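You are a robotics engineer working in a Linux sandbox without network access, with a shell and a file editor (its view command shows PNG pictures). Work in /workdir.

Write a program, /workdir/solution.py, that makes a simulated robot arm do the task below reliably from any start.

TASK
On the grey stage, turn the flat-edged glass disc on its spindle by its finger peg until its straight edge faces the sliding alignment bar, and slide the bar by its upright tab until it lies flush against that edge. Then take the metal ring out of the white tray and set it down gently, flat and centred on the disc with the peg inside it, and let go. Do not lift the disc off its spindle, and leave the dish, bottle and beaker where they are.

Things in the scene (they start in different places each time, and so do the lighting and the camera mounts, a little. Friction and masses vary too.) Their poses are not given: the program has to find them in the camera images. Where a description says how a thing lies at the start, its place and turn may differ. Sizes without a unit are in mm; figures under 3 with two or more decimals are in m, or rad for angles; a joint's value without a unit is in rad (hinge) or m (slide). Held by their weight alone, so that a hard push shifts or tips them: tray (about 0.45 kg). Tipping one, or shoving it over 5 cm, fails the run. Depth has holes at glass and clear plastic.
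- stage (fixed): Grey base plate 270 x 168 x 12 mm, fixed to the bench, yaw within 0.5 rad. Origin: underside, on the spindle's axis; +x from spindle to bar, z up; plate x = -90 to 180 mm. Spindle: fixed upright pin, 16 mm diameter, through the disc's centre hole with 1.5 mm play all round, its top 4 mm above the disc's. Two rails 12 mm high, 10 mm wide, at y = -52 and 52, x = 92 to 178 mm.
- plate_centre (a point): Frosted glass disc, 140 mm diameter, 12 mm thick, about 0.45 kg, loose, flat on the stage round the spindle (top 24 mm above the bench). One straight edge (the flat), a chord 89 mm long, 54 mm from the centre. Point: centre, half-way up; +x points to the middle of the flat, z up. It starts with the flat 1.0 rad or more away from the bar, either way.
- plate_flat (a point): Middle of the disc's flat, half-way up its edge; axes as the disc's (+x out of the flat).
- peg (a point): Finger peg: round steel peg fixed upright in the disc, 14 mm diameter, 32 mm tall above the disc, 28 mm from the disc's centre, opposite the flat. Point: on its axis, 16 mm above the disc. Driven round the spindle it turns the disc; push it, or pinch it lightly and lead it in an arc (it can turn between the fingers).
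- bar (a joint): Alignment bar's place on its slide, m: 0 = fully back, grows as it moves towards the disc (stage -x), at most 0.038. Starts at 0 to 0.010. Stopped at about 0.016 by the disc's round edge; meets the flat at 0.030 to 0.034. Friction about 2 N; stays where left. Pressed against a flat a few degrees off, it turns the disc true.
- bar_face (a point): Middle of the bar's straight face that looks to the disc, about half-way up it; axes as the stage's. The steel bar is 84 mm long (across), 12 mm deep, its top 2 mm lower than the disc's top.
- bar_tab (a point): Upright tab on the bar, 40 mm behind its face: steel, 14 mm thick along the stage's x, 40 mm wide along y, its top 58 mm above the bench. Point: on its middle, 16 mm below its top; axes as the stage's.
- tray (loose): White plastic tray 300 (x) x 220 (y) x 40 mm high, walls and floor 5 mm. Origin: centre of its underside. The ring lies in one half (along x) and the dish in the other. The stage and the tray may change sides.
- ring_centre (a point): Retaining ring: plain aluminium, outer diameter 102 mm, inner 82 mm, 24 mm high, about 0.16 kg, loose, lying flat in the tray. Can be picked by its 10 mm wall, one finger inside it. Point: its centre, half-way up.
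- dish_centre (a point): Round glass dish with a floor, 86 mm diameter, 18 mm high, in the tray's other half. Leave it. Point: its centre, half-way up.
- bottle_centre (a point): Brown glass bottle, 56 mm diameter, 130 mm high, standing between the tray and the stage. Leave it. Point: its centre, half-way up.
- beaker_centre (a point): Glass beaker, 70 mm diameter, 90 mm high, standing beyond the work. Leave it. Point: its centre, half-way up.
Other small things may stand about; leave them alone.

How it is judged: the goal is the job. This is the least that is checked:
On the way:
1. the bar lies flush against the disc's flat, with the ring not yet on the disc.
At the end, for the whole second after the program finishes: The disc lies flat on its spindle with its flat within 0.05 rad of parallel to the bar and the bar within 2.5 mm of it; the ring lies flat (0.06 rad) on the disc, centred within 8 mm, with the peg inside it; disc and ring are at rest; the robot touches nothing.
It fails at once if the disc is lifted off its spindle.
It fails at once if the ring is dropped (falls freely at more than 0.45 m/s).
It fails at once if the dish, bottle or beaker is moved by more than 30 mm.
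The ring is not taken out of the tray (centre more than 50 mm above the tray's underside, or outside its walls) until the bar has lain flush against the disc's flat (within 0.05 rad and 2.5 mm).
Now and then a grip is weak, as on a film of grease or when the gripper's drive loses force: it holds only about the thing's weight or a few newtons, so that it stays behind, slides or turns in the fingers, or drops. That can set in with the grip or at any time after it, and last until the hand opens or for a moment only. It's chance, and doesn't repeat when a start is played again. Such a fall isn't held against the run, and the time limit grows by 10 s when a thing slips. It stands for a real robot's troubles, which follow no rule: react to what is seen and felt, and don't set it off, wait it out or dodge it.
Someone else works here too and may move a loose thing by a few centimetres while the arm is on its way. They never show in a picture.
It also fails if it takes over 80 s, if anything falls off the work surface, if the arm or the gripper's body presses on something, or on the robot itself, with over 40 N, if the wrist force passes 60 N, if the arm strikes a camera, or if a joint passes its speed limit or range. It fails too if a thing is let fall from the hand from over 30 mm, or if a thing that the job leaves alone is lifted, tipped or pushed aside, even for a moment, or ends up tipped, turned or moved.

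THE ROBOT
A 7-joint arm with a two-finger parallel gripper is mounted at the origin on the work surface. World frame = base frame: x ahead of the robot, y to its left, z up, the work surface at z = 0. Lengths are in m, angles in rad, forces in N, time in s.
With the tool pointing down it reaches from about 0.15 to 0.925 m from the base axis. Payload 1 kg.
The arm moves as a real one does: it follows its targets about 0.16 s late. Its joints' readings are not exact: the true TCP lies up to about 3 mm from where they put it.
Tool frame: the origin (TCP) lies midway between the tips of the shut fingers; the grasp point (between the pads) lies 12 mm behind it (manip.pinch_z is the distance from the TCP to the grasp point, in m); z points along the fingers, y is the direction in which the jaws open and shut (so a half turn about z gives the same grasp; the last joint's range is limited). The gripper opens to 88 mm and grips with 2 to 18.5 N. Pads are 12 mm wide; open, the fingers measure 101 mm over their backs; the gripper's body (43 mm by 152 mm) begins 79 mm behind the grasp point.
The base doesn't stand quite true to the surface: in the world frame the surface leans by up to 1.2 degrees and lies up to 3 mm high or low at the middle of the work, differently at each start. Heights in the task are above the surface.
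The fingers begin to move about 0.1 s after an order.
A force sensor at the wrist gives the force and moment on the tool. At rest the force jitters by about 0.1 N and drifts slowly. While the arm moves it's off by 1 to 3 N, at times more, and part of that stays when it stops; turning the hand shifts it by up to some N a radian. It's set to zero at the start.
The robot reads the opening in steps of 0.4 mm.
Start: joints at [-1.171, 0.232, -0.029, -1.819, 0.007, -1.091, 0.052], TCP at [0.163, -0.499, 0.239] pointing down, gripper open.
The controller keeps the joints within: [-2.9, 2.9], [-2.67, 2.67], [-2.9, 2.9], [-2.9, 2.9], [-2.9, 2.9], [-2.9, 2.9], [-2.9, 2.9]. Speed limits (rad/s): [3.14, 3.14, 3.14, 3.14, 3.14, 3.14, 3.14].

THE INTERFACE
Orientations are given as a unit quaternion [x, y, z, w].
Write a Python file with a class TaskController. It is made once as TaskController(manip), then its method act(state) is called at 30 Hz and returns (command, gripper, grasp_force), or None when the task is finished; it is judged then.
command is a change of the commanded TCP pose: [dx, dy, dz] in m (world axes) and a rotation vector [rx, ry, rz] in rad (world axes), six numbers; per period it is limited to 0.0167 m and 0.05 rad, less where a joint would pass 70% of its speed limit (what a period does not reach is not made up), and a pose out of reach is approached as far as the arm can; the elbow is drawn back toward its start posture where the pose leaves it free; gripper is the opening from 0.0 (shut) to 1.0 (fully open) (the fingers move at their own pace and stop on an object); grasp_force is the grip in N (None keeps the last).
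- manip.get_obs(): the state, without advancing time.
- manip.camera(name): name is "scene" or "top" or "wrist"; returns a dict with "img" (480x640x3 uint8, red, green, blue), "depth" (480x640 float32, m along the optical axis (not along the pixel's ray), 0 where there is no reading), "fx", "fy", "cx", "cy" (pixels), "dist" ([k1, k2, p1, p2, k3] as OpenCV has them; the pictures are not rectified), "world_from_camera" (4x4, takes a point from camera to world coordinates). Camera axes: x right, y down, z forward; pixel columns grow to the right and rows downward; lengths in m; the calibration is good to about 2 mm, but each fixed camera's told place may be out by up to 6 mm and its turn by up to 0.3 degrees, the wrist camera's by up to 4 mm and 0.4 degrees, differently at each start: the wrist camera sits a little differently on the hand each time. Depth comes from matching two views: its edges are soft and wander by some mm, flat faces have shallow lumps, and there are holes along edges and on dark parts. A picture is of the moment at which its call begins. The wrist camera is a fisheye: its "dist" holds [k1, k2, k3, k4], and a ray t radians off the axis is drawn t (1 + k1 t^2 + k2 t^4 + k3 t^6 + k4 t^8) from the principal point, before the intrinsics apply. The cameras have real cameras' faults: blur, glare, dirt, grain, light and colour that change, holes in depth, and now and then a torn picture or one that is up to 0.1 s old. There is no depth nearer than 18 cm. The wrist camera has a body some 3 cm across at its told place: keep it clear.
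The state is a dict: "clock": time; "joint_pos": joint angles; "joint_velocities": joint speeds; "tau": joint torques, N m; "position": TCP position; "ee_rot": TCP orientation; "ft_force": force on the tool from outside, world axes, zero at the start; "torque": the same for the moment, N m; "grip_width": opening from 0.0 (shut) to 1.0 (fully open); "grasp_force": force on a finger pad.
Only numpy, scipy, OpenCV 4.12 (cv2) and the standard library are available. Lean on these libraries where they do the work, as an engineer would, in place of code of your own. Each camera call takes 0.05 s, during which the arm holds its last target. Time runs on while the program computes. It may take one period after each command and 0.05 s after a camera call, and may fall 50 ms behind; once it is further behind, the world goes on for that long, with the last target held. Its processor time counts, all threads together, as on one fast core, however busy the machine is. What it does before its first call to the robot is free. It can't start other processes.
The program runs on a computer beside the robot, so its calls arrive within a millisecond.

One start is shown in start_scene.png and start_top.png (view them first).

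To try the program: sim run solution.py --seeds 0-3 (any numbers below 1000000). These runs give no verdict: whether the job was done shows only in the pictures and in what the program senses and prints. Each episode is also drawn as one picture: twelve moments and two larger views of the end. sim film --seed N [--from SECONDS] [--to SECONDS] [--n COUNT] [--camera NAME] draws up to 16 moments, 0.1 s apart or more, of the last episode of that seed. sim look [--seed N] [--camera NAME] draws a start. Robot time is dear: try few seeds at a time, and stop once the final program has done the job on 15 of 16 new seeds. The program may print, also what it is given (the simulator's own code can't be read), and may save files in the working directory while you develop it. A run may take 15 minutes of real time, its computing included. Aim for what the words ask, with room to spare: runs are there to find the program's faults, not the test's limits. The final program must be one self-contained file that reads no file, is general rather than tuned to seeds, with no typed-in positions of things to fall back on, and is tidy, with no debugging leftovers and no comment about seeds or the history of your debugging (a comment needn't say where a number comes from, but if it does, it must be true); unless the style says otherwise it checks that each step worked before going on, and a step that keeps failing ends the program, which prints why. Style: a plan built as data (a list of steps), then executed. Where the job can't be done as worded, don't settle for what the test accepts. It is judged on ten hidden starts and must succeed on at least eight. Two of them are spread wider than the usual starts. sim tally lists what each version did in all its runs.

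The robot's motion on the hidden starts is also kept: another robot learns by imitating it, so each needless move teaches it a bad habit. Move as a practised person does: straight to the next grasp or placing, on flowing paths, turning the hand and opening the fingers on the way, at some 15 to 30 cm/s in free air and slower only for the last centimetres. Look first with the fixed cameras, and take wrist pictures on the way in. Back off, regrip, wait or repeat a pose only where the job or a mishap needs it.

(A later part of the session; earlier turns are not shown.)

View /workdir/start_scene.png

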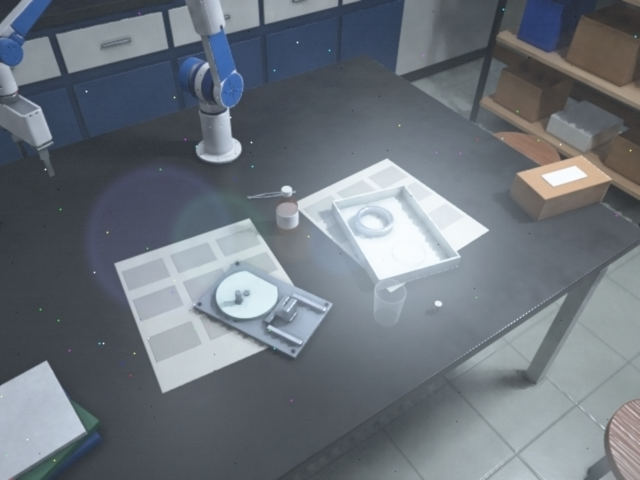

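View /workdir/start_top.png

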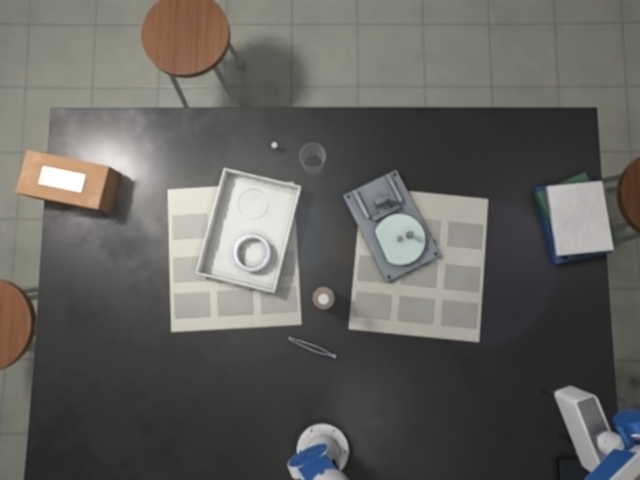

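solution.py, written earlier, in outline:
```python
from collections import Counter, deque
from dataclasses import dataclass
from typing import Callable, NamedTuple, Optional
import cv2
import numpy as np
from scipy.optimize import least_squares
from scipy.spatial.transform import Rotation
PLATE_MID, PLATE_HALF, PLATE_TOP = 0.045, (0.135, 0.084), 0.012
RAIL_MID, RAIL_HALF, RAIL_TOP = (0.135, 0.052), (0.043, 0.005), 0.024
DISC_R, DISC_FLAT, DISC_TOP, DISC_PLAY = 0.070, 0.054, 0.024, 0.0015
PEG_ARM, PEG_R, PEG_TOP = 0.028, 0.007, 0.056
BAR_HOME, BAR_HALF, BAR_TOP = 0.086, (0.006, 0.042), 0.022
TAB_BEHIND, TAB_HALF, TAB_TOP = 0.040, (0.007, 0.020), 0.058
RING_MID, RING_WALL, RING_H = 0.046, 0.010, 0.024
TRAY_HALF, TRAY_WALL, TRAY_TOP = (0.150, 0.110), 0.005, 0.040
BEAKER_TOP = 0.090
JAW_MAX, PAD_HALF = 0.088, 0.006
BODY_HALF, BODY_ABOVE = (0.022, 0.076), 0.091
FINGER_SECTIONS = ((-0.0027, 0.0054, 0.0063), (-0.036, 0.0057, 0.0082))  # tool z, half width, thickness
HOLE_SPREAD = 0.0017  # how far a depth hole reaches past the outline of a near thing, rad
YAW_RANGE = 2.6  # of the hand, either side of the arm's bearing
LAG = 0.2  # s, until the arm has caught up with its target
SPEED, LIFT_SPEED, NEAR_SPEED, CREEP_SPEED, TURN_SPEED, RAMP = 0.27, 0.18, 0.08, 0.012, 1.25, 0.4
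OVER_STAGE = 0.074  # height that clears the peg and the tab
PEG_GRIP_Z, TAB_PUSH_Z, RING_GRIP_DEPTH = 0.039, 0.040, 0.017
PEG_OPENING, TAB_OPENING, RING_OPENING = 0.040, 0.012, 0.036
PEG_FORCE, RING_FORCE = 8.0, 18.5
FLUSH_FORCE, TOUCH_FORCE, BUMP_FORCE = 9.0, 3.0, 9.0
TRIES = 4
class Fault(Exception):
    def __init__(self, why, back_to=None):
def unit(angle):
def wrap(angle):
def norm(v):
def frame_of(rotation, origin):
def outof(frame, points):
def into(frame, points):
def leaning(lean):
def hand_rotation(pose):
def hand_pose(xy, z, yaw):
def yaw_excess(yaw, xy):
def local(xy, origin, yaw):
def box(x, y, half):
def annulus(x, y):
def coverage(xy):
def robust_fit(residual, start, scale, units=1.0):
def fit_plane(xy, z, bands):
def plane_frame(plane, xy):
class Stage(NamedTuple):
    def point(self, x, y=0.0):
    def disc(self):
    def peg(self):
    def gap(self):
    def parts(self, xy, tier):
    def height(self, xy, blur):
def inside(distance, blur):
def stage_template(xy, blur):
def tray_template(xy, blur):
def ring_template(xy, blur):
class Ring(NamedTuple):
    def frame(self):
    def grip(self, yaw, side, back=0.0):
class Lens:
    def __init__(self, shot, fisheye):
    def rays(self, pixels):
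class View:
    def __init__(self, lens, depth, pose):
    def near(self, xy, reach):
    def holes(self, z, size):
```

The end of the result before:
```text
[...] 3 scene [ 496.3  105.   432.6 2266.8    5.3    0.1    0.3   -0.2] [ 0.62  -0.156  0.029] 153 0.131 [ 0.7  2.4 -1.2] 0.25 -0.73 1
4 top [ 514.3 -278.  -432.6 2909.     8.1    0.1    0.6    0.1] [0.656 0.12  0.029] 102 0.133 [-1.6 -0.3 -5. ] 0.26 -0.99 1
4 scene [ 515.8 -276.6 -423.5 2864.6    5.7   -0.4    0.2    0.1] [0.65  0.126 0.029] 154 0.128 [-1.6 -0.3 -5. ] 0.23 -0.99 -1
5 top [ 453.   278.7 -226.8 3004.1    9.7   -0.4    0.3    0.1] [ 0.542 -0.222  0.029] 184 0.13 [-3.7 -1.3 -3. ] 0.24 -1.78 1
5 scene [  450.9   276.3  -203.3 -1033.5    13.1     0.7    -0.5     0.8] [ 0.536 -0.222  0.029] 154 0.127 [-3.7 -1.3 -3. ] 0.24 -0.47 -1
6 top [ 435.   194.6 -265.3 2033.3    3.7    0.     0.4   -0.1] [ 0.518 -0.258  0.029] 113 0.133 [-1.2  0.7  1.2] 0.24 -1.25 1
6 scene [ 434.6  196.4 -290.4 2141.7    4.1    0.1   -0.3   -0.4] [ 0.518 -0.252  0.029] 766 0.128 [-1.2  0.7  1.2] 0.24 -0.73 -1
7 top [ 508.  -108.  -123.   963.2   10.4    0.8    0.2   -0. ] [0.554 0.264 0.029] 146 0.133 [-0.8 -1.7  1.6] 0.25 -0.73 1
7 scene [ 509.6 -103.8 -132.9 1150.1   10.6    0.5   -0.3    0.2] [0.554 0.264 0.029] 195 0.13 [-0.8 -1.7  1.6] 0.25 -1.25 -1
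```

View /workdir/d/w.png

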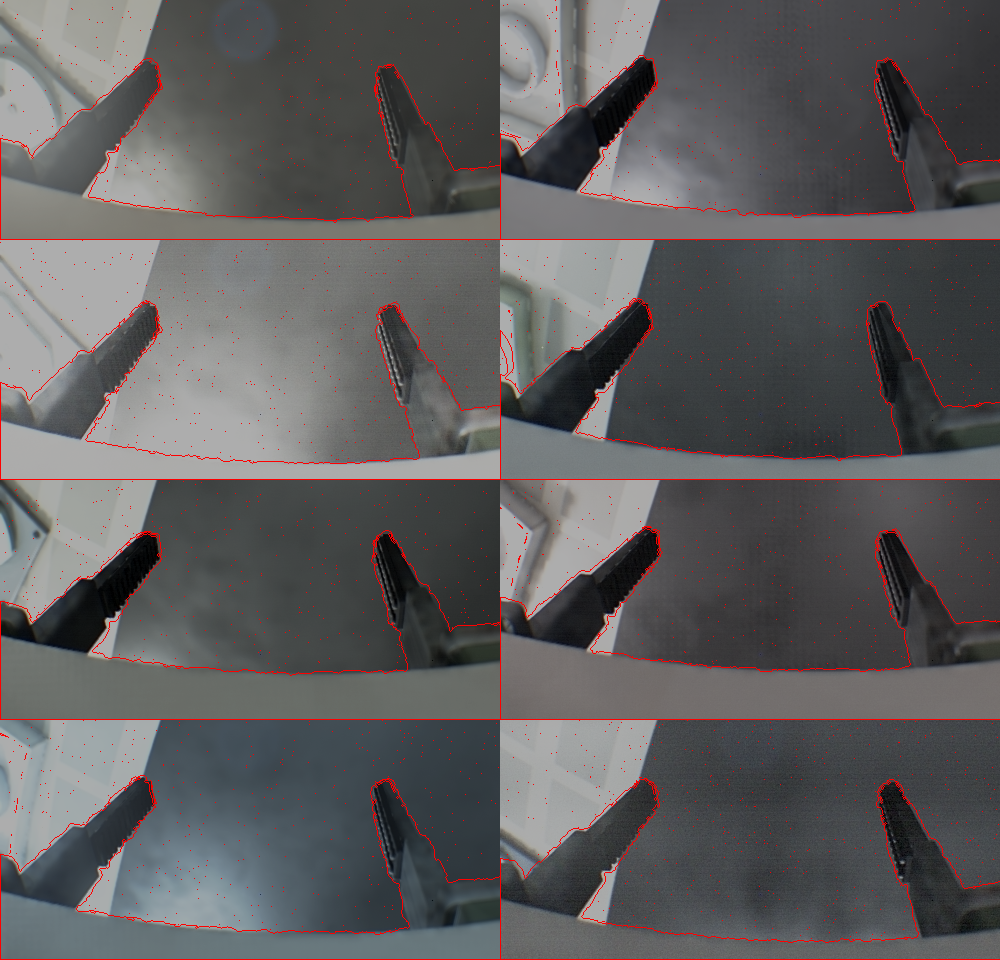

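```bash
cd /workdir; cat solution.py devtail.py > dev.py; sim run dev.py --seeds 0-1
```

```text
seed 0: ran (20.21 s, 0.19 s of it while the program computed)
  peaks (forces smoothed over 0.04 s; joint_speed as a share of its limit): {'wrist_N': 12.94, 'joint_speed': 0.42}
  printed:
    0.00 > look w=87.9 tcp=[ 163.1 -498.9  238.1]
        fit_stage 0.0 [462.8, -224.3, -486.9, -1468.1, 0.3, 0.5, 0.6, 0.2]
        mount_error 0.0 [1.2, -2.0, -0.2]
    0.34 > reach the peg w=87.9 tcp=[ 162.9 -496.   239. ]
        fit_stage 1.81 [461.6, -225.8, -492.5, -1603.6, -0.2, 0.8, 0.2, 3.0]
        mount_error 1.89 [1.0, -1.8, 0.1]
        fit_stage 1.96 [461.1, -225.2, -492.9, -1614.1, -0.2, 1.3, 0.0, 2.3]
        mount_error 2.04 [1.1, -1.8, 0.3]
        fit_stage 2.11 [462.6, -225.6, -493.2, -1623.3, 1.7, -0.7, -0.1, 1.8]
        fit_stage 2.26 [462.4, -225.7, -492.6, -1605.3, 1.3, -0.6, 0.1, 1.5]
        fit_stage 2.41 [462.0, -225.9, -491.2, -1615.8, 1.5, -0.4, -0.1, 1.2]
    3.52 > pinch the peg w=40.1 tcp=[ 476.2 -201.5   41.7]
    3.92 > turn the disc w=13.5 tcp=[ 475.4 -201.3   40.6]
    5.92 > reach the tab w=24.8 tcp=[ 437.5 -212.2   40.8]
        fit_stage 6.49 [460.0, -227.0, -492.6, -139.6, 1.9, 0.1, 0.8, 1.0]
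    6.58 > push the bar w=30.1 tcp=[ 448.5 -218.5   79. ]
    9.54 > head for the ring w=12.1 tcp=[ 553.1 -274.6   42.1]
        fit_stage 10.38 [459.1, -224.6, -489.6, -22.6, 32.4, -0.5, -0.4, 0.7]
    10.46 > reach the ring w=36.2 tcp=[ 559.  -233.3  107.6]
        find_ring 11.43 [579.9, 197.9, 30.5, 6.7, -3.8]
        find_ring 11.54 [579.7, 197.9, 30.3, 8.7, -5.8]
        find_ring 11.66 [579.4, 198.0, 30.0, 6.2, -7.5]
        find_ring 11.78 [579.2, 198.2, 29.9, 8.0, -6.2]
        find_ring 11.89 [579.1, 198.1, 29.7, 7.1, -4.2]
        find_ring 12.01 [579.1, 198.3, 29.5, 7.1, -3.4]
        find_ring 12.12 [579.2, 198.5, 29.4, 7.5, -4.6]
    13.28 > grip the ring w=36.2 tcp=[534.9 184.8  14.2]
    13.71 > carry the ring w=8.9 tcp=[535.4 184.8  13.1]
        fit_held_ring 15.94 [-5.4, -46.0, -15.3]
    15.99 > lower the ring w=8.9 tcp=[ 449.6 -173.3   83.1]
    18.02 > withdraw w=20.6 tcp=[ 433.1 -262.8   32.4]
        find_ring 18.82 [461.4, -225.6, 48.8, 3.1, -6.9]
        fit_stage 18.91 [459.7, -226.7, -485.1, -68.5, 34.2, -1.1, 0.7, 1.6]
    Ring 2.3 mm off centre, flat -0.069 rad off, gap -1.1 mm.
    Done at 18.9 s.
    /workdir/d/r_462_-226
seed 1: ran (21.37 s, 0.18 s of it while the program computed)
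  peaks (forces smoothed over 0.04 s; joint_speed as a share of its limit): {'wrist_N': 12.96, 'joint_speed': 0.36}
  printed:
    0.00 > look w=87.9 tcp=[ 162.9 -498.5  238.1]
        fit_stage 0.0 [495.2, 111.7, 459.6, 2384.2, 6.8, -0.2, -0.4, 0.1]
        mount_error 0.0 [1.1, 2.2, -0.4]
    0.33 > reach the peg w=87.9 tcp=[ 158.5 -497.7  241.3]
        fit_stage 3.43 [501.0, 100.2, 441.1, 2414.4, 7.4, 0.4, -0.1, 10.1]
        mount_error 3.52 [0.7, 2.3, -0.8]
        fit_stage 3.58 [501.2, 100.2, 441.6, 2422.1, 8.4, 0.2, -0.1, 10.5]
        mount_error 3.67 [0.8, 2.3, -1.0]
        fit_stage 3.73 [501.2, 100.2, 442.3, 2416.8, 8.0, -0.1, -0.1, 10.7]
        fit_stage 3.88 [501.1, 100.4, 441.8, 2420.0, 7.9, 0.2, -0.2, 10.7]
        fit_stage 4.03 [501.2, 100.6, 441.7, 2415.9, 7.8, -0.2, -0.0, 10.7]
    5.15 > pinch the peg w=40.1 tcp=[527.4  91.8  50.5]
    5.55 > turn the disc w=13.5 tcp=[527.8  91.9  50. ]
    8.22 > reach the tab w=24.8 tcp=[477.3  87.8  50.1]
        fit_stage 8.75 [501.0, 100.5, 433.3, 21.1, 521.0, 0.3, -0.2, 10.7]
    8.83 > push the bar w=30.1 tcp=[483.1  91.1  85.3]
    11.53 > head for the ring w=12.1 tcp=[595.8 144.6  51.3]
        fit_stage 12.4 None
        fit_stage 12.52 None
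        fit_stage 12.63 [500.0, 100.7, 443.6, -19.4, 33.2, -1.4, 0.1, 10.9]
    12.72 > reach the ring w=36.2 tcp=[599.8  44.1 117. ]
        find_ring 12.78 [623.5, -160.6, 39.8, 0.1, -3.1]
        find_ring 12.9 [623.6, -160.8, 40.0, -1.1, -3.0]
        find_ring 13.02 [624.2, -160.8, 40.1, -2.3, -3.4]
        find_ring 13.13 [624.2, -160.9, 40.3, -0.7, -3.1]
        find_ring 13.25 [624.4, -161.0, 40.5, 0.1, -3.2]
        find_ring 13.37 [624.4, -160.8, 40.5, -1.7, -4.8]
        find_ring 13.48 [624.7, -161.1, 40.6, -1.4, -2.5]
    14.97 > grip the ring w=36.2 tcp=[ 667.8 -176.9   25. ]
    15.37 > carry the ring w=9.9 tcp=[ 667.7 -176.9   24. ]
        fit_held_ring 17.0 [-3.2, -48.0, -14.2]
    17.05 > lower the ring w=9.9 tcp=[578.6  10.8  91.5]
    19.18 > withdraw w=21.3 tcp=[545.7  85.9  41.1]
        find_ring 19.98 [501.3, 100.3, 58.2, -1.2, -3.4]
        fit_stage 20.07 [499.9, 100.3, 441.4, 28.1, 33.3, -1.3, -0.4, 10.9]
    Ring 2.6 mm off centre, flat 0.028 rad off, gap -0.1 mm.
    Done at 20.1 s.
    /workdir/d/r_501_100
seed 0 drawn, picture: /workdir/pics/film_14_0.png
seed 1 drawn, picture: /workdir/pics/film_14_1.png
2 run
```

```bash
cd /workdir; cat > lg.py <<'E'
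import pickle,sys,numpy as np
from scipy.spatial.transform import Rotation as R
np.set_printoptions(suppress=True,precision=1,linewidth=200)
d=pickle.load(open(sys.argv[1]+'/log.pkl','rb')); a,b,n=float(sys.argv[2]),float(sys.argv[3]),int(sys.argv[4])
for cur,st,cmd,r in [l for l in d['log'] if a<l[1]['clock']<b][::n]:
    M=R.from_quat(st['ee_rot']).as_matrix()
    print(f"{st['clock']:.2f} {cur[:12]:12}",st['position']*1000,'err',(cmd-st['position'])*1000,'Ftool',st['ft_force']@M,'T',(st['torque']@M)*100,f"w {st['grip_width']*88:.1f} g {st['grasp_force']:.1f} yaw {np.arctan2(M[1,0],M[0,0]):.3f}")
E
cat > pv.py <<'E'
import sys,glob,pickle
from solution import *
ims=[]
for f in sorted(glob.glob(sys.argv[1]+'/p*.pkl')):
    n,cur,st,c,sh=pickle.load(open(f,'rb'))
    if n!='wrist' or not any(float(a)-.04<st['clock']<float(a)+.04 for a in sys.argv[2:]): continue
    v=View(Lens(c,True),c['depth'],c['world_from_camera'])
    im=cv2.applyColorMap(np.clip((v.points[...,2]+.02)/.09*255,0,255).astype(np.uint8),cv2.COLORMAP_TURBO); im[~v.valid]=0
    a=c['img'][...,::-1].copy(); cv2.putText(a,f"{f[-7:]} {st['clock']:.2f} {cur}",(5,20),0,.6,(0,255,255),2)
    ims.append(np.vstack([a,cv2.resize(im,(640,480))]))
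cv2.imwrite('d/w.png',np.hstack(ims))
E
python3 pv.py d/r_462_-226 6.49 10.38 15.94 18.82; python3 lg.py d/r_462_-226 3.4 6.3 3;  python3 lg.py d/r_462_-226 8.3 10 2; python3 lg.py d/r_462_-226 13.2 18.3 3
```

View /workdir/d/w.png

View /workdir/pics/film_14_0.png

```text
3.42 reach the pe [ 476.1 -202.    45.9] err [ 0.1  0.1 -2.8] Ftool [ 0.3 -1.9 -0. ] T [ 8.  -0.  -0.1] w 40.1 g 0.0 yaw -2.108
3.52 pinch the pe [ 476.2 -202.    44.2] err [ 0.   0.1 -1.2] Ftool [-0.1 -2.2  0.3] T [ 7.6  0.2 -0.7] w 40.1 g 0.0 yaw -2.108
3.62 pinch the pe [ 476.1 -202.    43.7] err [ 0.2  0.  -0.7] Ftool [ 0.2 -2.   0.3] T [ 7.2  0.6 -1.6] w 40.1 g 0.0 yaw -2.108
3.73 pinch the pe [ 475.8 -201.9   43.4] err [ 0.4 -0.1 -0.4] Ftool [ 0.3 -1.8  0.1] T [ 7.1  0.5 -1.3] w 28.4 g 0.0 yaw -2.108
3.83 pinch the pe [ 475.4 -201.7   43.2] err [ 0.8 -0.2 -0.2] Ftool [ 0.  -2.6  1.2] T [ 3.4 -0.7  2.3] w 13.5 g 8.0 yaw -2.109
3.92 turn the dis [ 475.5 -201.7   43.2] err [ 0.8 -0.2 -0.2] Ftool [ 0.1 -2.  -0.2] T [ 5.7 -0.7  2.3] w 13.5 g 8.0 yaw -2.108
4.03 turn the dis [ 475.5 -201.7   43.2] err [ 0.6 -0.1 -0.1] Ftool [ 0.1 -1.5 -0.7] T [-5.2 -0.6  3.4] w 13.5 g 8.0 yaw -2.108
4.12 turn the dis [ 475.5 -201.7   43.2] err [-0.3  0.4 -0.1] Ftool [ 0.3 -1.6 -0.5] T [-4.6 -2.2  3.4] w 13.5 g 8.0 yaw -2.106
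4.22 turn the dis [ 475.5 -201.9   43.2] err [-2.5  1.6 -0.1] Ftool [-0.  -1.7 -0.6] T [-7.6 -6.8  4.8] w 13.5 g 8.0 yaw -2.087
4.33 turn the dis [ 474.9 -201.7   43.1] err [-5.   2.6 -0.1] Ftool [-0.2 -0.1 -3.1] T [-20.7  -7.8  11. ] w 13.5 g 8.0 yaw -2.035
4.42 turn the dis [ 472.8 -200.5   43.1] err [-6.3  2.1 -0.1] Ftool [-0.4  0.6 -3.5] T [-24.2 -15.3   6.6] w 13.5 g 8.0 yaw -1.947
4.53 turn the dis [ 469.8 -199.3   43.2] err [-6.8  1.2 -0.1] Ftool [-2.1  0.  -3.4] T [-26.4 -20.4  10.5] w 13.5 g 8.0 yaw -1.836
4.62 turn the dis [ 466.5 -198.4   43.2] err [-6.9  0.3 -0.1] Ftool [-0.8 -0.6 -3.6] T [-24.1 -25.4  10.9] w 13.5 g 8.0 yaw -1.716
4.72 turn the dis [ 463.  -198.2   43.2] err [-6.8 -0.5 -0.1] Ftool [-1.4  0.5 -3.9] T [-27.5 -29.2  11.4] w 13.5 g 8.0 yaw -1.593
4.83 turn the dis [ 459.5 -198.3   43.2] err [-6.7 -1.3 -0.1] Ftool [-2.   0.3 -3. ] T [-18.2 -37.1  11.2] w 13.5 g 8.0 yaw -1.468
4.92 turn the dis [ 456.2 -198.7   43.2] err [-6.6 -2.3 -0.1] Ftool [-2.5  0.2 -4.5] T [-11.  -43.3   8.7] w 13.5 g 8.0 yaw -1.343
5.03 turn the dis [ 452.8 -199.4   43.1] err [-6.2 -3.4 -0.1] Ftool [-2.9  0.3 -4.4] T [-13.2 -56.4   9.3] w 13.5 g 8.0 yaw -1.218
5.12 turn the dis [ 449.5 -200.9   43.1] err [-5.7 -4.  -0.1] Ftool [-4.1  2.3 -4. ] T [ -8.1 -58.4   6.3] w 13.5 g 8.0 yaw -1.093
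5.22 turn the dis [ 446.5 -202.3   43.1] err [-5.2 -5.  -0.1] Ftool [-3.   0.3 -5.6] T [ -0.7 -70.8   8.1] w 13.5 g 8.0 yaw -0.968
5.33 turn the dis [ 443.8 -204.1   43.1] err [-4.5 -5.8 -0.1] Ftool [-5.5  0.1 -5. ] T [  9.9 -81.9   5.9] w 13.5 g 8.0 yaw -0.842
5.42 turn the dis [ 441.1 -206.3   43. ] err [-3.  -5.5 -0.1] Ftool [-6.7 -0.2 -6.6] T [ 17.2 -94.5   6. ] w 13.5 g 8.0 yaw -0.721
5.53 turn the dis [ 439.1 -208.4   43. ] err [-1.6 -4.3 -0. ] Ftool [-6.5 -0.4 -8.4] T [ 29.4 -95.6   4.7] w 13.5 g 8.0 yaw -0.617
5.62 turn the dis [ 437.7 -210.1   42.9] err [-0.2 -2.8 -0. ] Ftool [-7.5 -0.8 -8.1] T [  33.1 -103.4    1.7] w 13.5 g 8.0 yaw -0.547
5.72 turn the dis [ 437.4 -210.6   42.9] err [ 0.1 -2.3  0. ] Ftool [-5.5 -0.2 -8.8] T [ 25.4 -84.5   5.6] w 13.5 g 8.0 yaw -0.511
5.83 turn the dis [ 437.  -211.1   42.9] err [ 0.5 -1.8 -0. ] Ftool [-5.3 -0.6 -6.7] T [ 29.2 -71.4   1.4] w 13.5 g 8.0 yaw -0.498
5.92 reach the ta [ 437.6 -212.7   43.2] err [-0.1 -0.1 -0.3] Ftool [-1.3  1.1 -0.5] T [-4.3 -4.  -0.7] w 24.8 g 0.0 yaw -0.494
6.03 reach the ta [ 437.5 -213.2   43.4] err [0.  0.4 0.7] Ftool [-1.6  1.1 -0.1] T [-3.9 -6.5 -1.2] w 29.4 g 0.0 yaw -0.493
6.12 reach the ta [ 437.5 -213.2   43.6] err [-0.   0.2  7.1] Ftool [-1.7  1.1  0.1] T [-4.5 -6.1 -2.2] w 29.8 g 0.0 yaw -0.493
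6.22 reach the ta [ 436.9 -212.8   45.5] err [ 0.7 -0.3 17.7] Ftool [-1.7  2.   0.3] T [-5.4 -6.  -0.9] w 30.1 g 0.0 yaw -0.493
8.31 push the bar [ 570.8 -284.5   43.2] err [-8.4  4.7 -0.2] Ftool [0.7 1.7 2.1] T [-9.2 39.5  1.2] w 12.1 g 1.2 yaw -0.493
8.38 push the bar [ 567.6 -282.8   43.3] err [-7.1  4.  -0.3] Ftool [0.8 2.1 2.2] T [-8.4 35.8  2.3] w 12.1 g 1.1 yaw -0.493
8.44 push the bar [ 564.7 -281.3   43.4] err [-5.4  3.1 -0.4] Ftool [0.3 1.9 2. ] T [-9.8 36.7  1.8] w 12.1 g 1.1 yaw -0.493
8.51 push the bar [ 562.4 -280.1   43.4] err [-3.7  2.2 -0.4] Ftool [0.1 0.8 2.1] T [-10.3  34.8   0.9] w 12.1 g 1.1 yaw -0.493
8.57 push the bar [ 560.7 -279.2   43.5] err [-2.5  1.6 -0.4] Ftool [1.4 1.6 2.7] T [-9.8 47.9  1.9] w 12.1 g 1.5 yaw -0.493
8.64 push the bar [ 559.8 -278.7   43.5] err [-2.2  1.4 -0.5] Ftool [1.2 2.1 2.5] T [-9.9 46.3  2.8] w 12.1 g 1.3 yaw -0.493
8.71 push the bar [ 559.  -278.3   43.5] err [-2.1  1.4 -0.5] Ftool [1.3 1.8 2. ] T [-10.2  44.7   1.2] w 12.1 g 1.3 yaw -0.493
8.78 push the bar [ 558.4 -277.9   43.5] err [-2.1  1.4 -0.5] Ftool [1.8 1.3 2.3] T [-13.1  47.4   0.7] w 12.1 g 1.4 yaw -0.493
8.84 push the bar [ 557.7 -277.6   43.5] err [-2.1  1.4 -0.5] Ftool [1.  1.5 2.3] T [-11.4  45.3   1. ] w 12.1 g 1.4 yaw -0.493
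8.91 push the bar [ 556.9 -277.2   43.5] err [-2.1  1.4 -0.5] Ftool [1.2 1.8 1.9] T [-13.7  44.9   1.2] w 12.1 g 1.3 yaw -0.493
8.97 push the bar [ 556.2 -276.8   43.5] err [-2.1  1.4 -0.5] Ftool [1.7 2.1 2.1] T [-13.6  52.8   0.9] w 12.1 g 1.5 yaw -0.493
9.04 push the bar [ 555.6 -276.4   43.5] err [-2.1  1.4 -0.4] Ftool [1.3 2.  2. ] T [-13.5  51.2   1.8] w 12.1 g 1.5 yaw -0.493
9.11 push the bar [ 554.8 -276.    43.5] err [-2.1  1.4 -0.4] Ftool [1.2 2.  2.1] T [-14.7  48.8   3.2] w 12.1 g 1.5 yaw -0.493
9.18 push the bar [ 554.  -275.6   43.5] err [-2.   1.3 -0.4] Ftool [1.3 1.8 1.9] T [-12.3  47.5   2. ] w 12.1 g 1.4 yaw -0.493
9.24 push the bar [ 553.3 -275.2   43.5] err [-1.9  1.3 -0.4] Ftool [1.3 1.7 2.1] T [-15.4  49.3   3.1] w 12.1 g 1.5 yaw -0.493
9.31 push the bar [ 553.2 -275.2   43.6] err [-2.4  1.6 -0.5] Ftool [3.7 2.1 4.2] T [-20.3  91.6   2.8] w 12.1 g 2.6 yaw -0.493
9.38 push the bar [ 553.2 -275.2   43.6] err [-2.8  1.7 -0.5] Ftool [5.2 1.9 5.5] T [-22.6 119.    5.5] w 12.1 g 3.3 yaw -0.493
9.44 push the bar [ 553.2 -275.1   43.6] err [-3.   1.8 -0.5] Ftool [6.1 2.1 6.4] T [-24.7 140.3   5. ] w 12.1 g 3.9 yaw -0.493
9.51 push the bar [ 553.1 -275.1   43.6] err [-3.   1.9 -0.5] Ftool [7.1 2.1 7.7] T [-25.8 154.4   5.5] w 12.1 g 4.4 yaw -0.493
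9.57 head for the [ 553.1 -275.1   43.7] err [ 0. -0. -0.] Ftool [7.8 2.2 8.2] T [-28.  164.9   5.7] w 12.1 g 4.6 yaw -0.493
9.64 head for the [ 553.1 -275.1   43.8] err [ 0.8 -0.4 -0.1] Ftool [7.5 2.1 7.8] T [-23.3 149.7   5.2] w 12.1 g 4.2 yaw -0.493
9.71 head for the [ 552.2 -277.    44.7] err [ 3.3  0.6 -1. ] Ftool [3.7 5.3 3. ] T [-74.8  91.7   2.9] w 18.4 g 2.6 yaw -0.494
9.78 head for the [ 552.1 -277.2   45.4] err [ 4.5  0.3 -0.9] Ftool [0.5 1.7 0. ] T [-16.7  34.    0.1] w 29.1 g 1.1 yaw -0.495
9.84 head for the [ 552.6 -276.2   45.2] err [ 4.1 -0.9  2.3] Ftool [-1.3  1.3 -0.5] T [-7.1 -0.6 -0.2] w 34.4 g 0.1 yaw -0.494
9.91 head for the [ 553.5 -275.2   45. ] err [ 3.2 -2.   8.6] Ftool [-1.9  1.2  0.3] T [-3.3 -7.2 -1.1] w 35.5 g 0.0 yaw -0.492
9.97 head for the [ 554.4 -274.9   46.1] err [ 2.3 -2.  16.4] Ftool [-2.3  1.4  0.3] T [-5.1 -4.4 -2. ] w 35.8 g 0.0 yaw -0.491
13.21 reach the ri [534.8 184.6  23. ] err [ 0.3  0.3 -3.1] Ftool [ 0.2 -0.2 -0.1] T [ 0.3 -1.2 -0.1] w 36.2 g 0.0 yaw -1.278
13.31 grip the rin [535.  184.6  21.1] err [ 0.1  0.3 -1.3] Ftool [ 0.1 -0.   0.2] T [1.4 0.5 0. ] w 36.2 g 0.0 yaw -1.278
13.41 grip the rin [535.2 184.7  20.7] err [-0.1  0.2 -0.9] Ftool [ 0.   0.2 -0. ] T [-0.4 -1.3 -0.3] w 34.0 g 0.0 yaw -1.278
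13.51 grip the rin [535.2 184.7  20.5] err [-0.1  0.2 -0.7] Ftool [-0.2  0.2 -0.1] T [-1.5  0.4  0.8] w 18.8 g 0.0 yaw -1.278
13.61 grip the rin [535.4 184.5  20.4] err [-0.3  0.4 -0.6] Ftool [ 0.2  0.1 -0.8] T [-2.  -0.4 -0.3] w 8.9 g 17.8 yaw -1.279
13.71 carry the ri [535.4 184.7  20.4] err [-0.3  0.2 -0.6] Ftool [ 0.2  0.7 -3.1] T [-10.4   0.9  -0.7] w 8.9 g 18.0 yaw -1.278
13.81 carry the ri [535.4 184.7  20.4] err [-0.3  0.2  0.3] Ftool [-0.   1.6 -4.8] T [-24.4   0.4   0.1] w 8.9 g 18.0 yaw -1.278
13.91 carry the ri [535.5 184.7  20.4] err [-0.4  0.1  6. ] Ftool [ 0.1  0.9 -3.6] T [-13.6   1.9  -1.3] w 8.9 g 18.0 yaw -1.278
14.01 carry the ri [534.2 184.6  21.4] err [ 1.   0.  17.5] Ftool [-0.1  0.   1.2] T [-1.8  0.6 -0.7] w 8.9 g 18.1 yaw -1.278
14.11 carry the ri [532.3 183.9  27.9] err [ 2.9  0.5 27.9] Ftool [-0.2 -0.   1.4] T [-11.3  -0.1  -0.5] w 8.9 g 18.1 yaw -1.278
14.21 carry the ri [532.5 184.   41.3] err [ 2.6  0.2 31. ] Ftool [ 0.  -0.6  1.5] T [-7.9 -1.7 -1.6] w 8.9 g 18.1 yaw -1.277
14.31 carry the ri [534.1 184.7  58.2] err [ 0.5 -2.8 25.3] Ftool [-0.8 -0.1  0.9] T [-5.4 -0.7  0.9] w 8.9 g 18.1 yaw -1.277
14.41 carry the ri [534.6 184.5  73.2] err [ -2.4 -12.8  14.9] Ftool [ 0.4 -0.9  1.3] T [-4.1 -1.7  1.5] w 8.9 g 18.1 yaw -1.275
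14.51 carry the ri [534.5 180.   83.3] err [ -7.1 -28.1   5.1] Ftool [-0.8 -0.5  0. ] T [-5.7 -4.1  0.7] w 8.9 g 18.1 yaw -1.268
14.61 carry the ri [532.4 167.5  87.9] err [-11.1 -41.2   0.2] Ftool [-0.  -0.4  0.7] T [-2.5 -4.3 -0.5] w 8.9 g 18.1 yaw -1.253
14.71 carry the ri [527.  146.9  88.7] err [-11.9 -46.9  -1. ] Ftool [-0.4  0.1  1.3] T [-5.1 -1.7 -0.1] w 8.9 g 18.1 yaw -1.230
14.81 carry the ri [521.1 122.4  88.8] err [-12.3 -48.7  -1.3] Ftool [-1.2 -0.7  0.3] T [-6.3 -2.3 -0.3] w 8.9 g 18.1 yaw -1.203
14.91 carry the ri [515.   96.8  88.6] err [-12.5 -49.3  -1.5] Ftool [0.3 1.8 2.6] T [-7.7  0.4 -0.8] w 8.9 g 18.1 yaw -1.173
15.01 carry the ri [508.9  70.7  88.3] err [-12.7 -49.5  -1.5] Ftool [0.4 1.4 2.3] T [-7.2 -1.2 -1.2] w 8.9 g 18.1 yaw -1.142
15.11 carry the ri [502.7  44.3  88.1] err [-12.8 -49.4  -1.6] Ftool [-1.7  0.3  0.4] T [-8.7 -0.6 -0.6] w 8.9 g 18.1 yaw -1.111
15.21 carry the ri [496.5  18.1  87.8] err [-12.8 -49.3  -1.6] Ftool [-0.4  0.9  1.3] T [-8.8 -0.7  0.9] w 8.9 g 18.1 yaw -1.080
15.31 carry the ri [490.2  -8.2  87.5] err [-12.9 -49.3  -1.6] Ftool [-1.3  1.6  2.5] T [-9.1  0.   1.4] w 8.9 g 18.1 yaw -1.049
15.41 carry the ri [484.  -34.5  87.1] err [-12.9 -49.3  -1.6] Ftool [ 0.4  0.8 -0.1] T [-8.  -1.9  0.3] w 8.9 g 18.1 yaw -1.018
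15.51 carry the ri [477.8 -60.7  86.8] err [-13.  -49.3  -1.7] Ftool [-0.2  0.7  1.3] T [-8.7 -2.2 -1.5] w 8.9 g 18.1 yaw -0.987
15.61 carry the ri [471.5 -87.   86.5] err [-13.  -49.3  -1.7] Ftool [ 0.5 -0.3  1.3] T [-7.7 -1.2  1.7] w 8.9 g 18.1 yaw -0.956
15.71 carry the ri [ 465.3 -113.3   86.3] err [-13.  -49.3  -1.8] Ftool [ 0.2 -0.1  0.3] T [-8.  -1.8  0.7] w 8.9 g 18.1 yaw -0.925
15.81 carry the ri [ 458.2 -139.4   86.3] err [-12.3 -49.5  -2.1] Ftool [-1.   0.6  0.9] T [-10.1  -2.4  -0.1] w 8.9 g 18.1 yaw -0.894
15.91 carry the ri [ 451.7 -165.5   86.1] err [-12.  -49.5  -2.2] Ftool [-0.8 -0.8  2.6] T [-10.9  -2.8  -1.9] w 8.9 g 18.1 yaw -0.863
16.06 lower the ri [ 442.9 -202.1   85.7] err [-10.8 -45.5  -2.1] Ftool [0.2 0.1 1.2] T [-5.4 -3.4 -0.2] w 8.9 g 18.1 yaw -0.824
16.16 lower the ri [ 436.9 -225.6   85.5] err [ -5.5 -33.7  -2.8] Ftool [-0.7  1.2  1.2] T [-12.7  -1.9  -1.6] w 8.9 g 18.1 yaw -0.796
16.26 lower the ri [ 432.4 -246.7   85.2] err [  0.3 -16.4  -3.2] Ftool [-0.   1.7  2.1] T [-17.6  -1.   -1. ] w 8.9 g 18.1 yaw -0.778
16.36 lower the ri [ 431.2 -258.5   84.3] err [ 1.8 -4.9 -3.2] Ftool [0.1 1.6 1.7] T [-14.1  -0.4   0.8] w 8.9 g 18.1 yaw -0.767
16.46 lower the ri [ 431.9 -262.4   83.2] err [ 1.  -1.  -5.6] Ftool [-0.7  1.3  1.2] T [-11.5  -0.6  -2. ] w 8.9 g 18.1 yaw -0.760
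16.56 lower the ri [ 432.5 -262.8   81.1] err [ 0.5 -0.4 -9.8] Ftool [-1.2  1.3  1.6] T [-11.8  -4.6   0.2] w 8.9 g 18.1 yaw -0.756
16.66 lower the ri [ 434.  -263.5   77.2] err [ -1.    0.3 -13.9] Ftool [-1.2  1.   1. ] T [-9.8 -2.9 -2.5] w 8.9 g 18.1 yaw -0.754
16.76 lower the ri [ 434.2 -263.6   70.7] err [ -1.3   0.5 -15.3] Ftool [-1.5  0.8  1.2] T [-8.2 -3.3 -0.2] w 8.9 g 18.1 yaw -0.753
16.86 lower the ri [ 433.5 -263.2   62.6] err [ -0.6   0.2 -14.7] Ftool [-0.4  0.9  1.1] T [-9.6 -2.6  0.1] w 8.9 g 18.1 yaw -0.753
16.96 lower the ri [ 433.1 -263.    54.6] err [ -0.2   0.1 -12. ] Ftool [-0.8  1.5  1.6] T [-10.5  -3.8  -0.7] w 8.9 g 18.1 yaw -0.754
17.06 lower the ri [ 432.9 -262.9   47.8] err [ 0.1  0.  -7.6] Ftool [-0.4  1.1  1.1] T [-9.9 -2.7 -0.7] w 8.9 g 18.1 yaw -0.754
17.16 lower the ri [ 432.7 -262.9   43.3] err [ 0.2  0.  -3.9] Ftool [-1.5  0.8  1.2] T [-9.5 -1.7  0.5] w 8.9 g 18.1 yaw -0.754
17.26 lower the ri [ 432.8 -263.    41. ] err [ 0.1  0.1 -2.6] Ftool [-1.   1.1  1.4] T [-11.3  -1.8  -3.2] w 8.9 g 18.1 yaw -0.754
17.36 lower the ri [ 433.  -263.1   39.9] err [-0.   0.2 -2.7] Ftool [-0.9  1.3  1.6] T [-9.6 -3.3 -1. ] w 8.9 g 18.1 yaw -0.754
17.46 lower the ri [ 433.  -263.1   38.8] err [-0.1  0.2 -2.8] Ftool [-1.   1.1  1.7] T [-10.7  -1.9   0.1] w 8.9 g 18.1 yaw -0.754
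17.56 lower the ri [ 433.  -263.    37.6] err [-0.1  0.2 -2.7] Ftool [-1.3  1.1  2.1] T [-12.1  -1.7  -1.4] w 8.9 g 18.1 yaw -0.754
17.66 lower the ri [ 432.9 -263.    36.3] err [-0.   0.2 -2.7] Ftool [-1.5  1.   1.6] T [-13.2  -2.   -2.2] w 8.9 g 18.1 yaw -0.754
17.76 lower the ri [ 432.9 -262.9   35.1] err [-0.   0.2 -2.7] Ftool [-1.4  1.2  1.3] T [-7.7 -2.9  0.2] w 8.9 g 18.1 yaw -0.754
17.86 lower the ri [ 433.1 -263.1   34.4] err [-0.1  0.1  0. ] Ftool [-2.6  0.6 -6.7] T [ -2.7 -25.6  -2.5] w 8.9 g 18.0 yaw -0.754
17.96 lower the ri [ 433.1 -263.1   34.2] err [-0.1  0.1  0.3] Ftool [-1.8  0.6  0.1] T [-3.3 -4.7 -0.3] w 11.0 g 0.0 yaw -0.754
18.06 withdraw     [ 433.1 -263.1   34.2] err [-0.1  0.1  0.3] Ftool [-0.9  0.8 -0.1] T [-0.6 -1.9 -2.2] w 24.1 g 0.0 yaw -0.754
18.16 withdraw     [ 432.9 -263.    34.2] err [ 0.1 -0.1  2.3] Ftool [-0.9  0.8 -0.1] T [-3.1 -1.8 -0.3] w 27.7 g 0.0 yaw -0.754
18.26 withdraw     [ 432.3 -262.7   34.5] err [ 0.7 -0.4  9.9] Ftool [-0.9  1.1  0.1] T [-1.9 -2.2 -0. ] w 28.0 g 0.0 yaw -0.754
```

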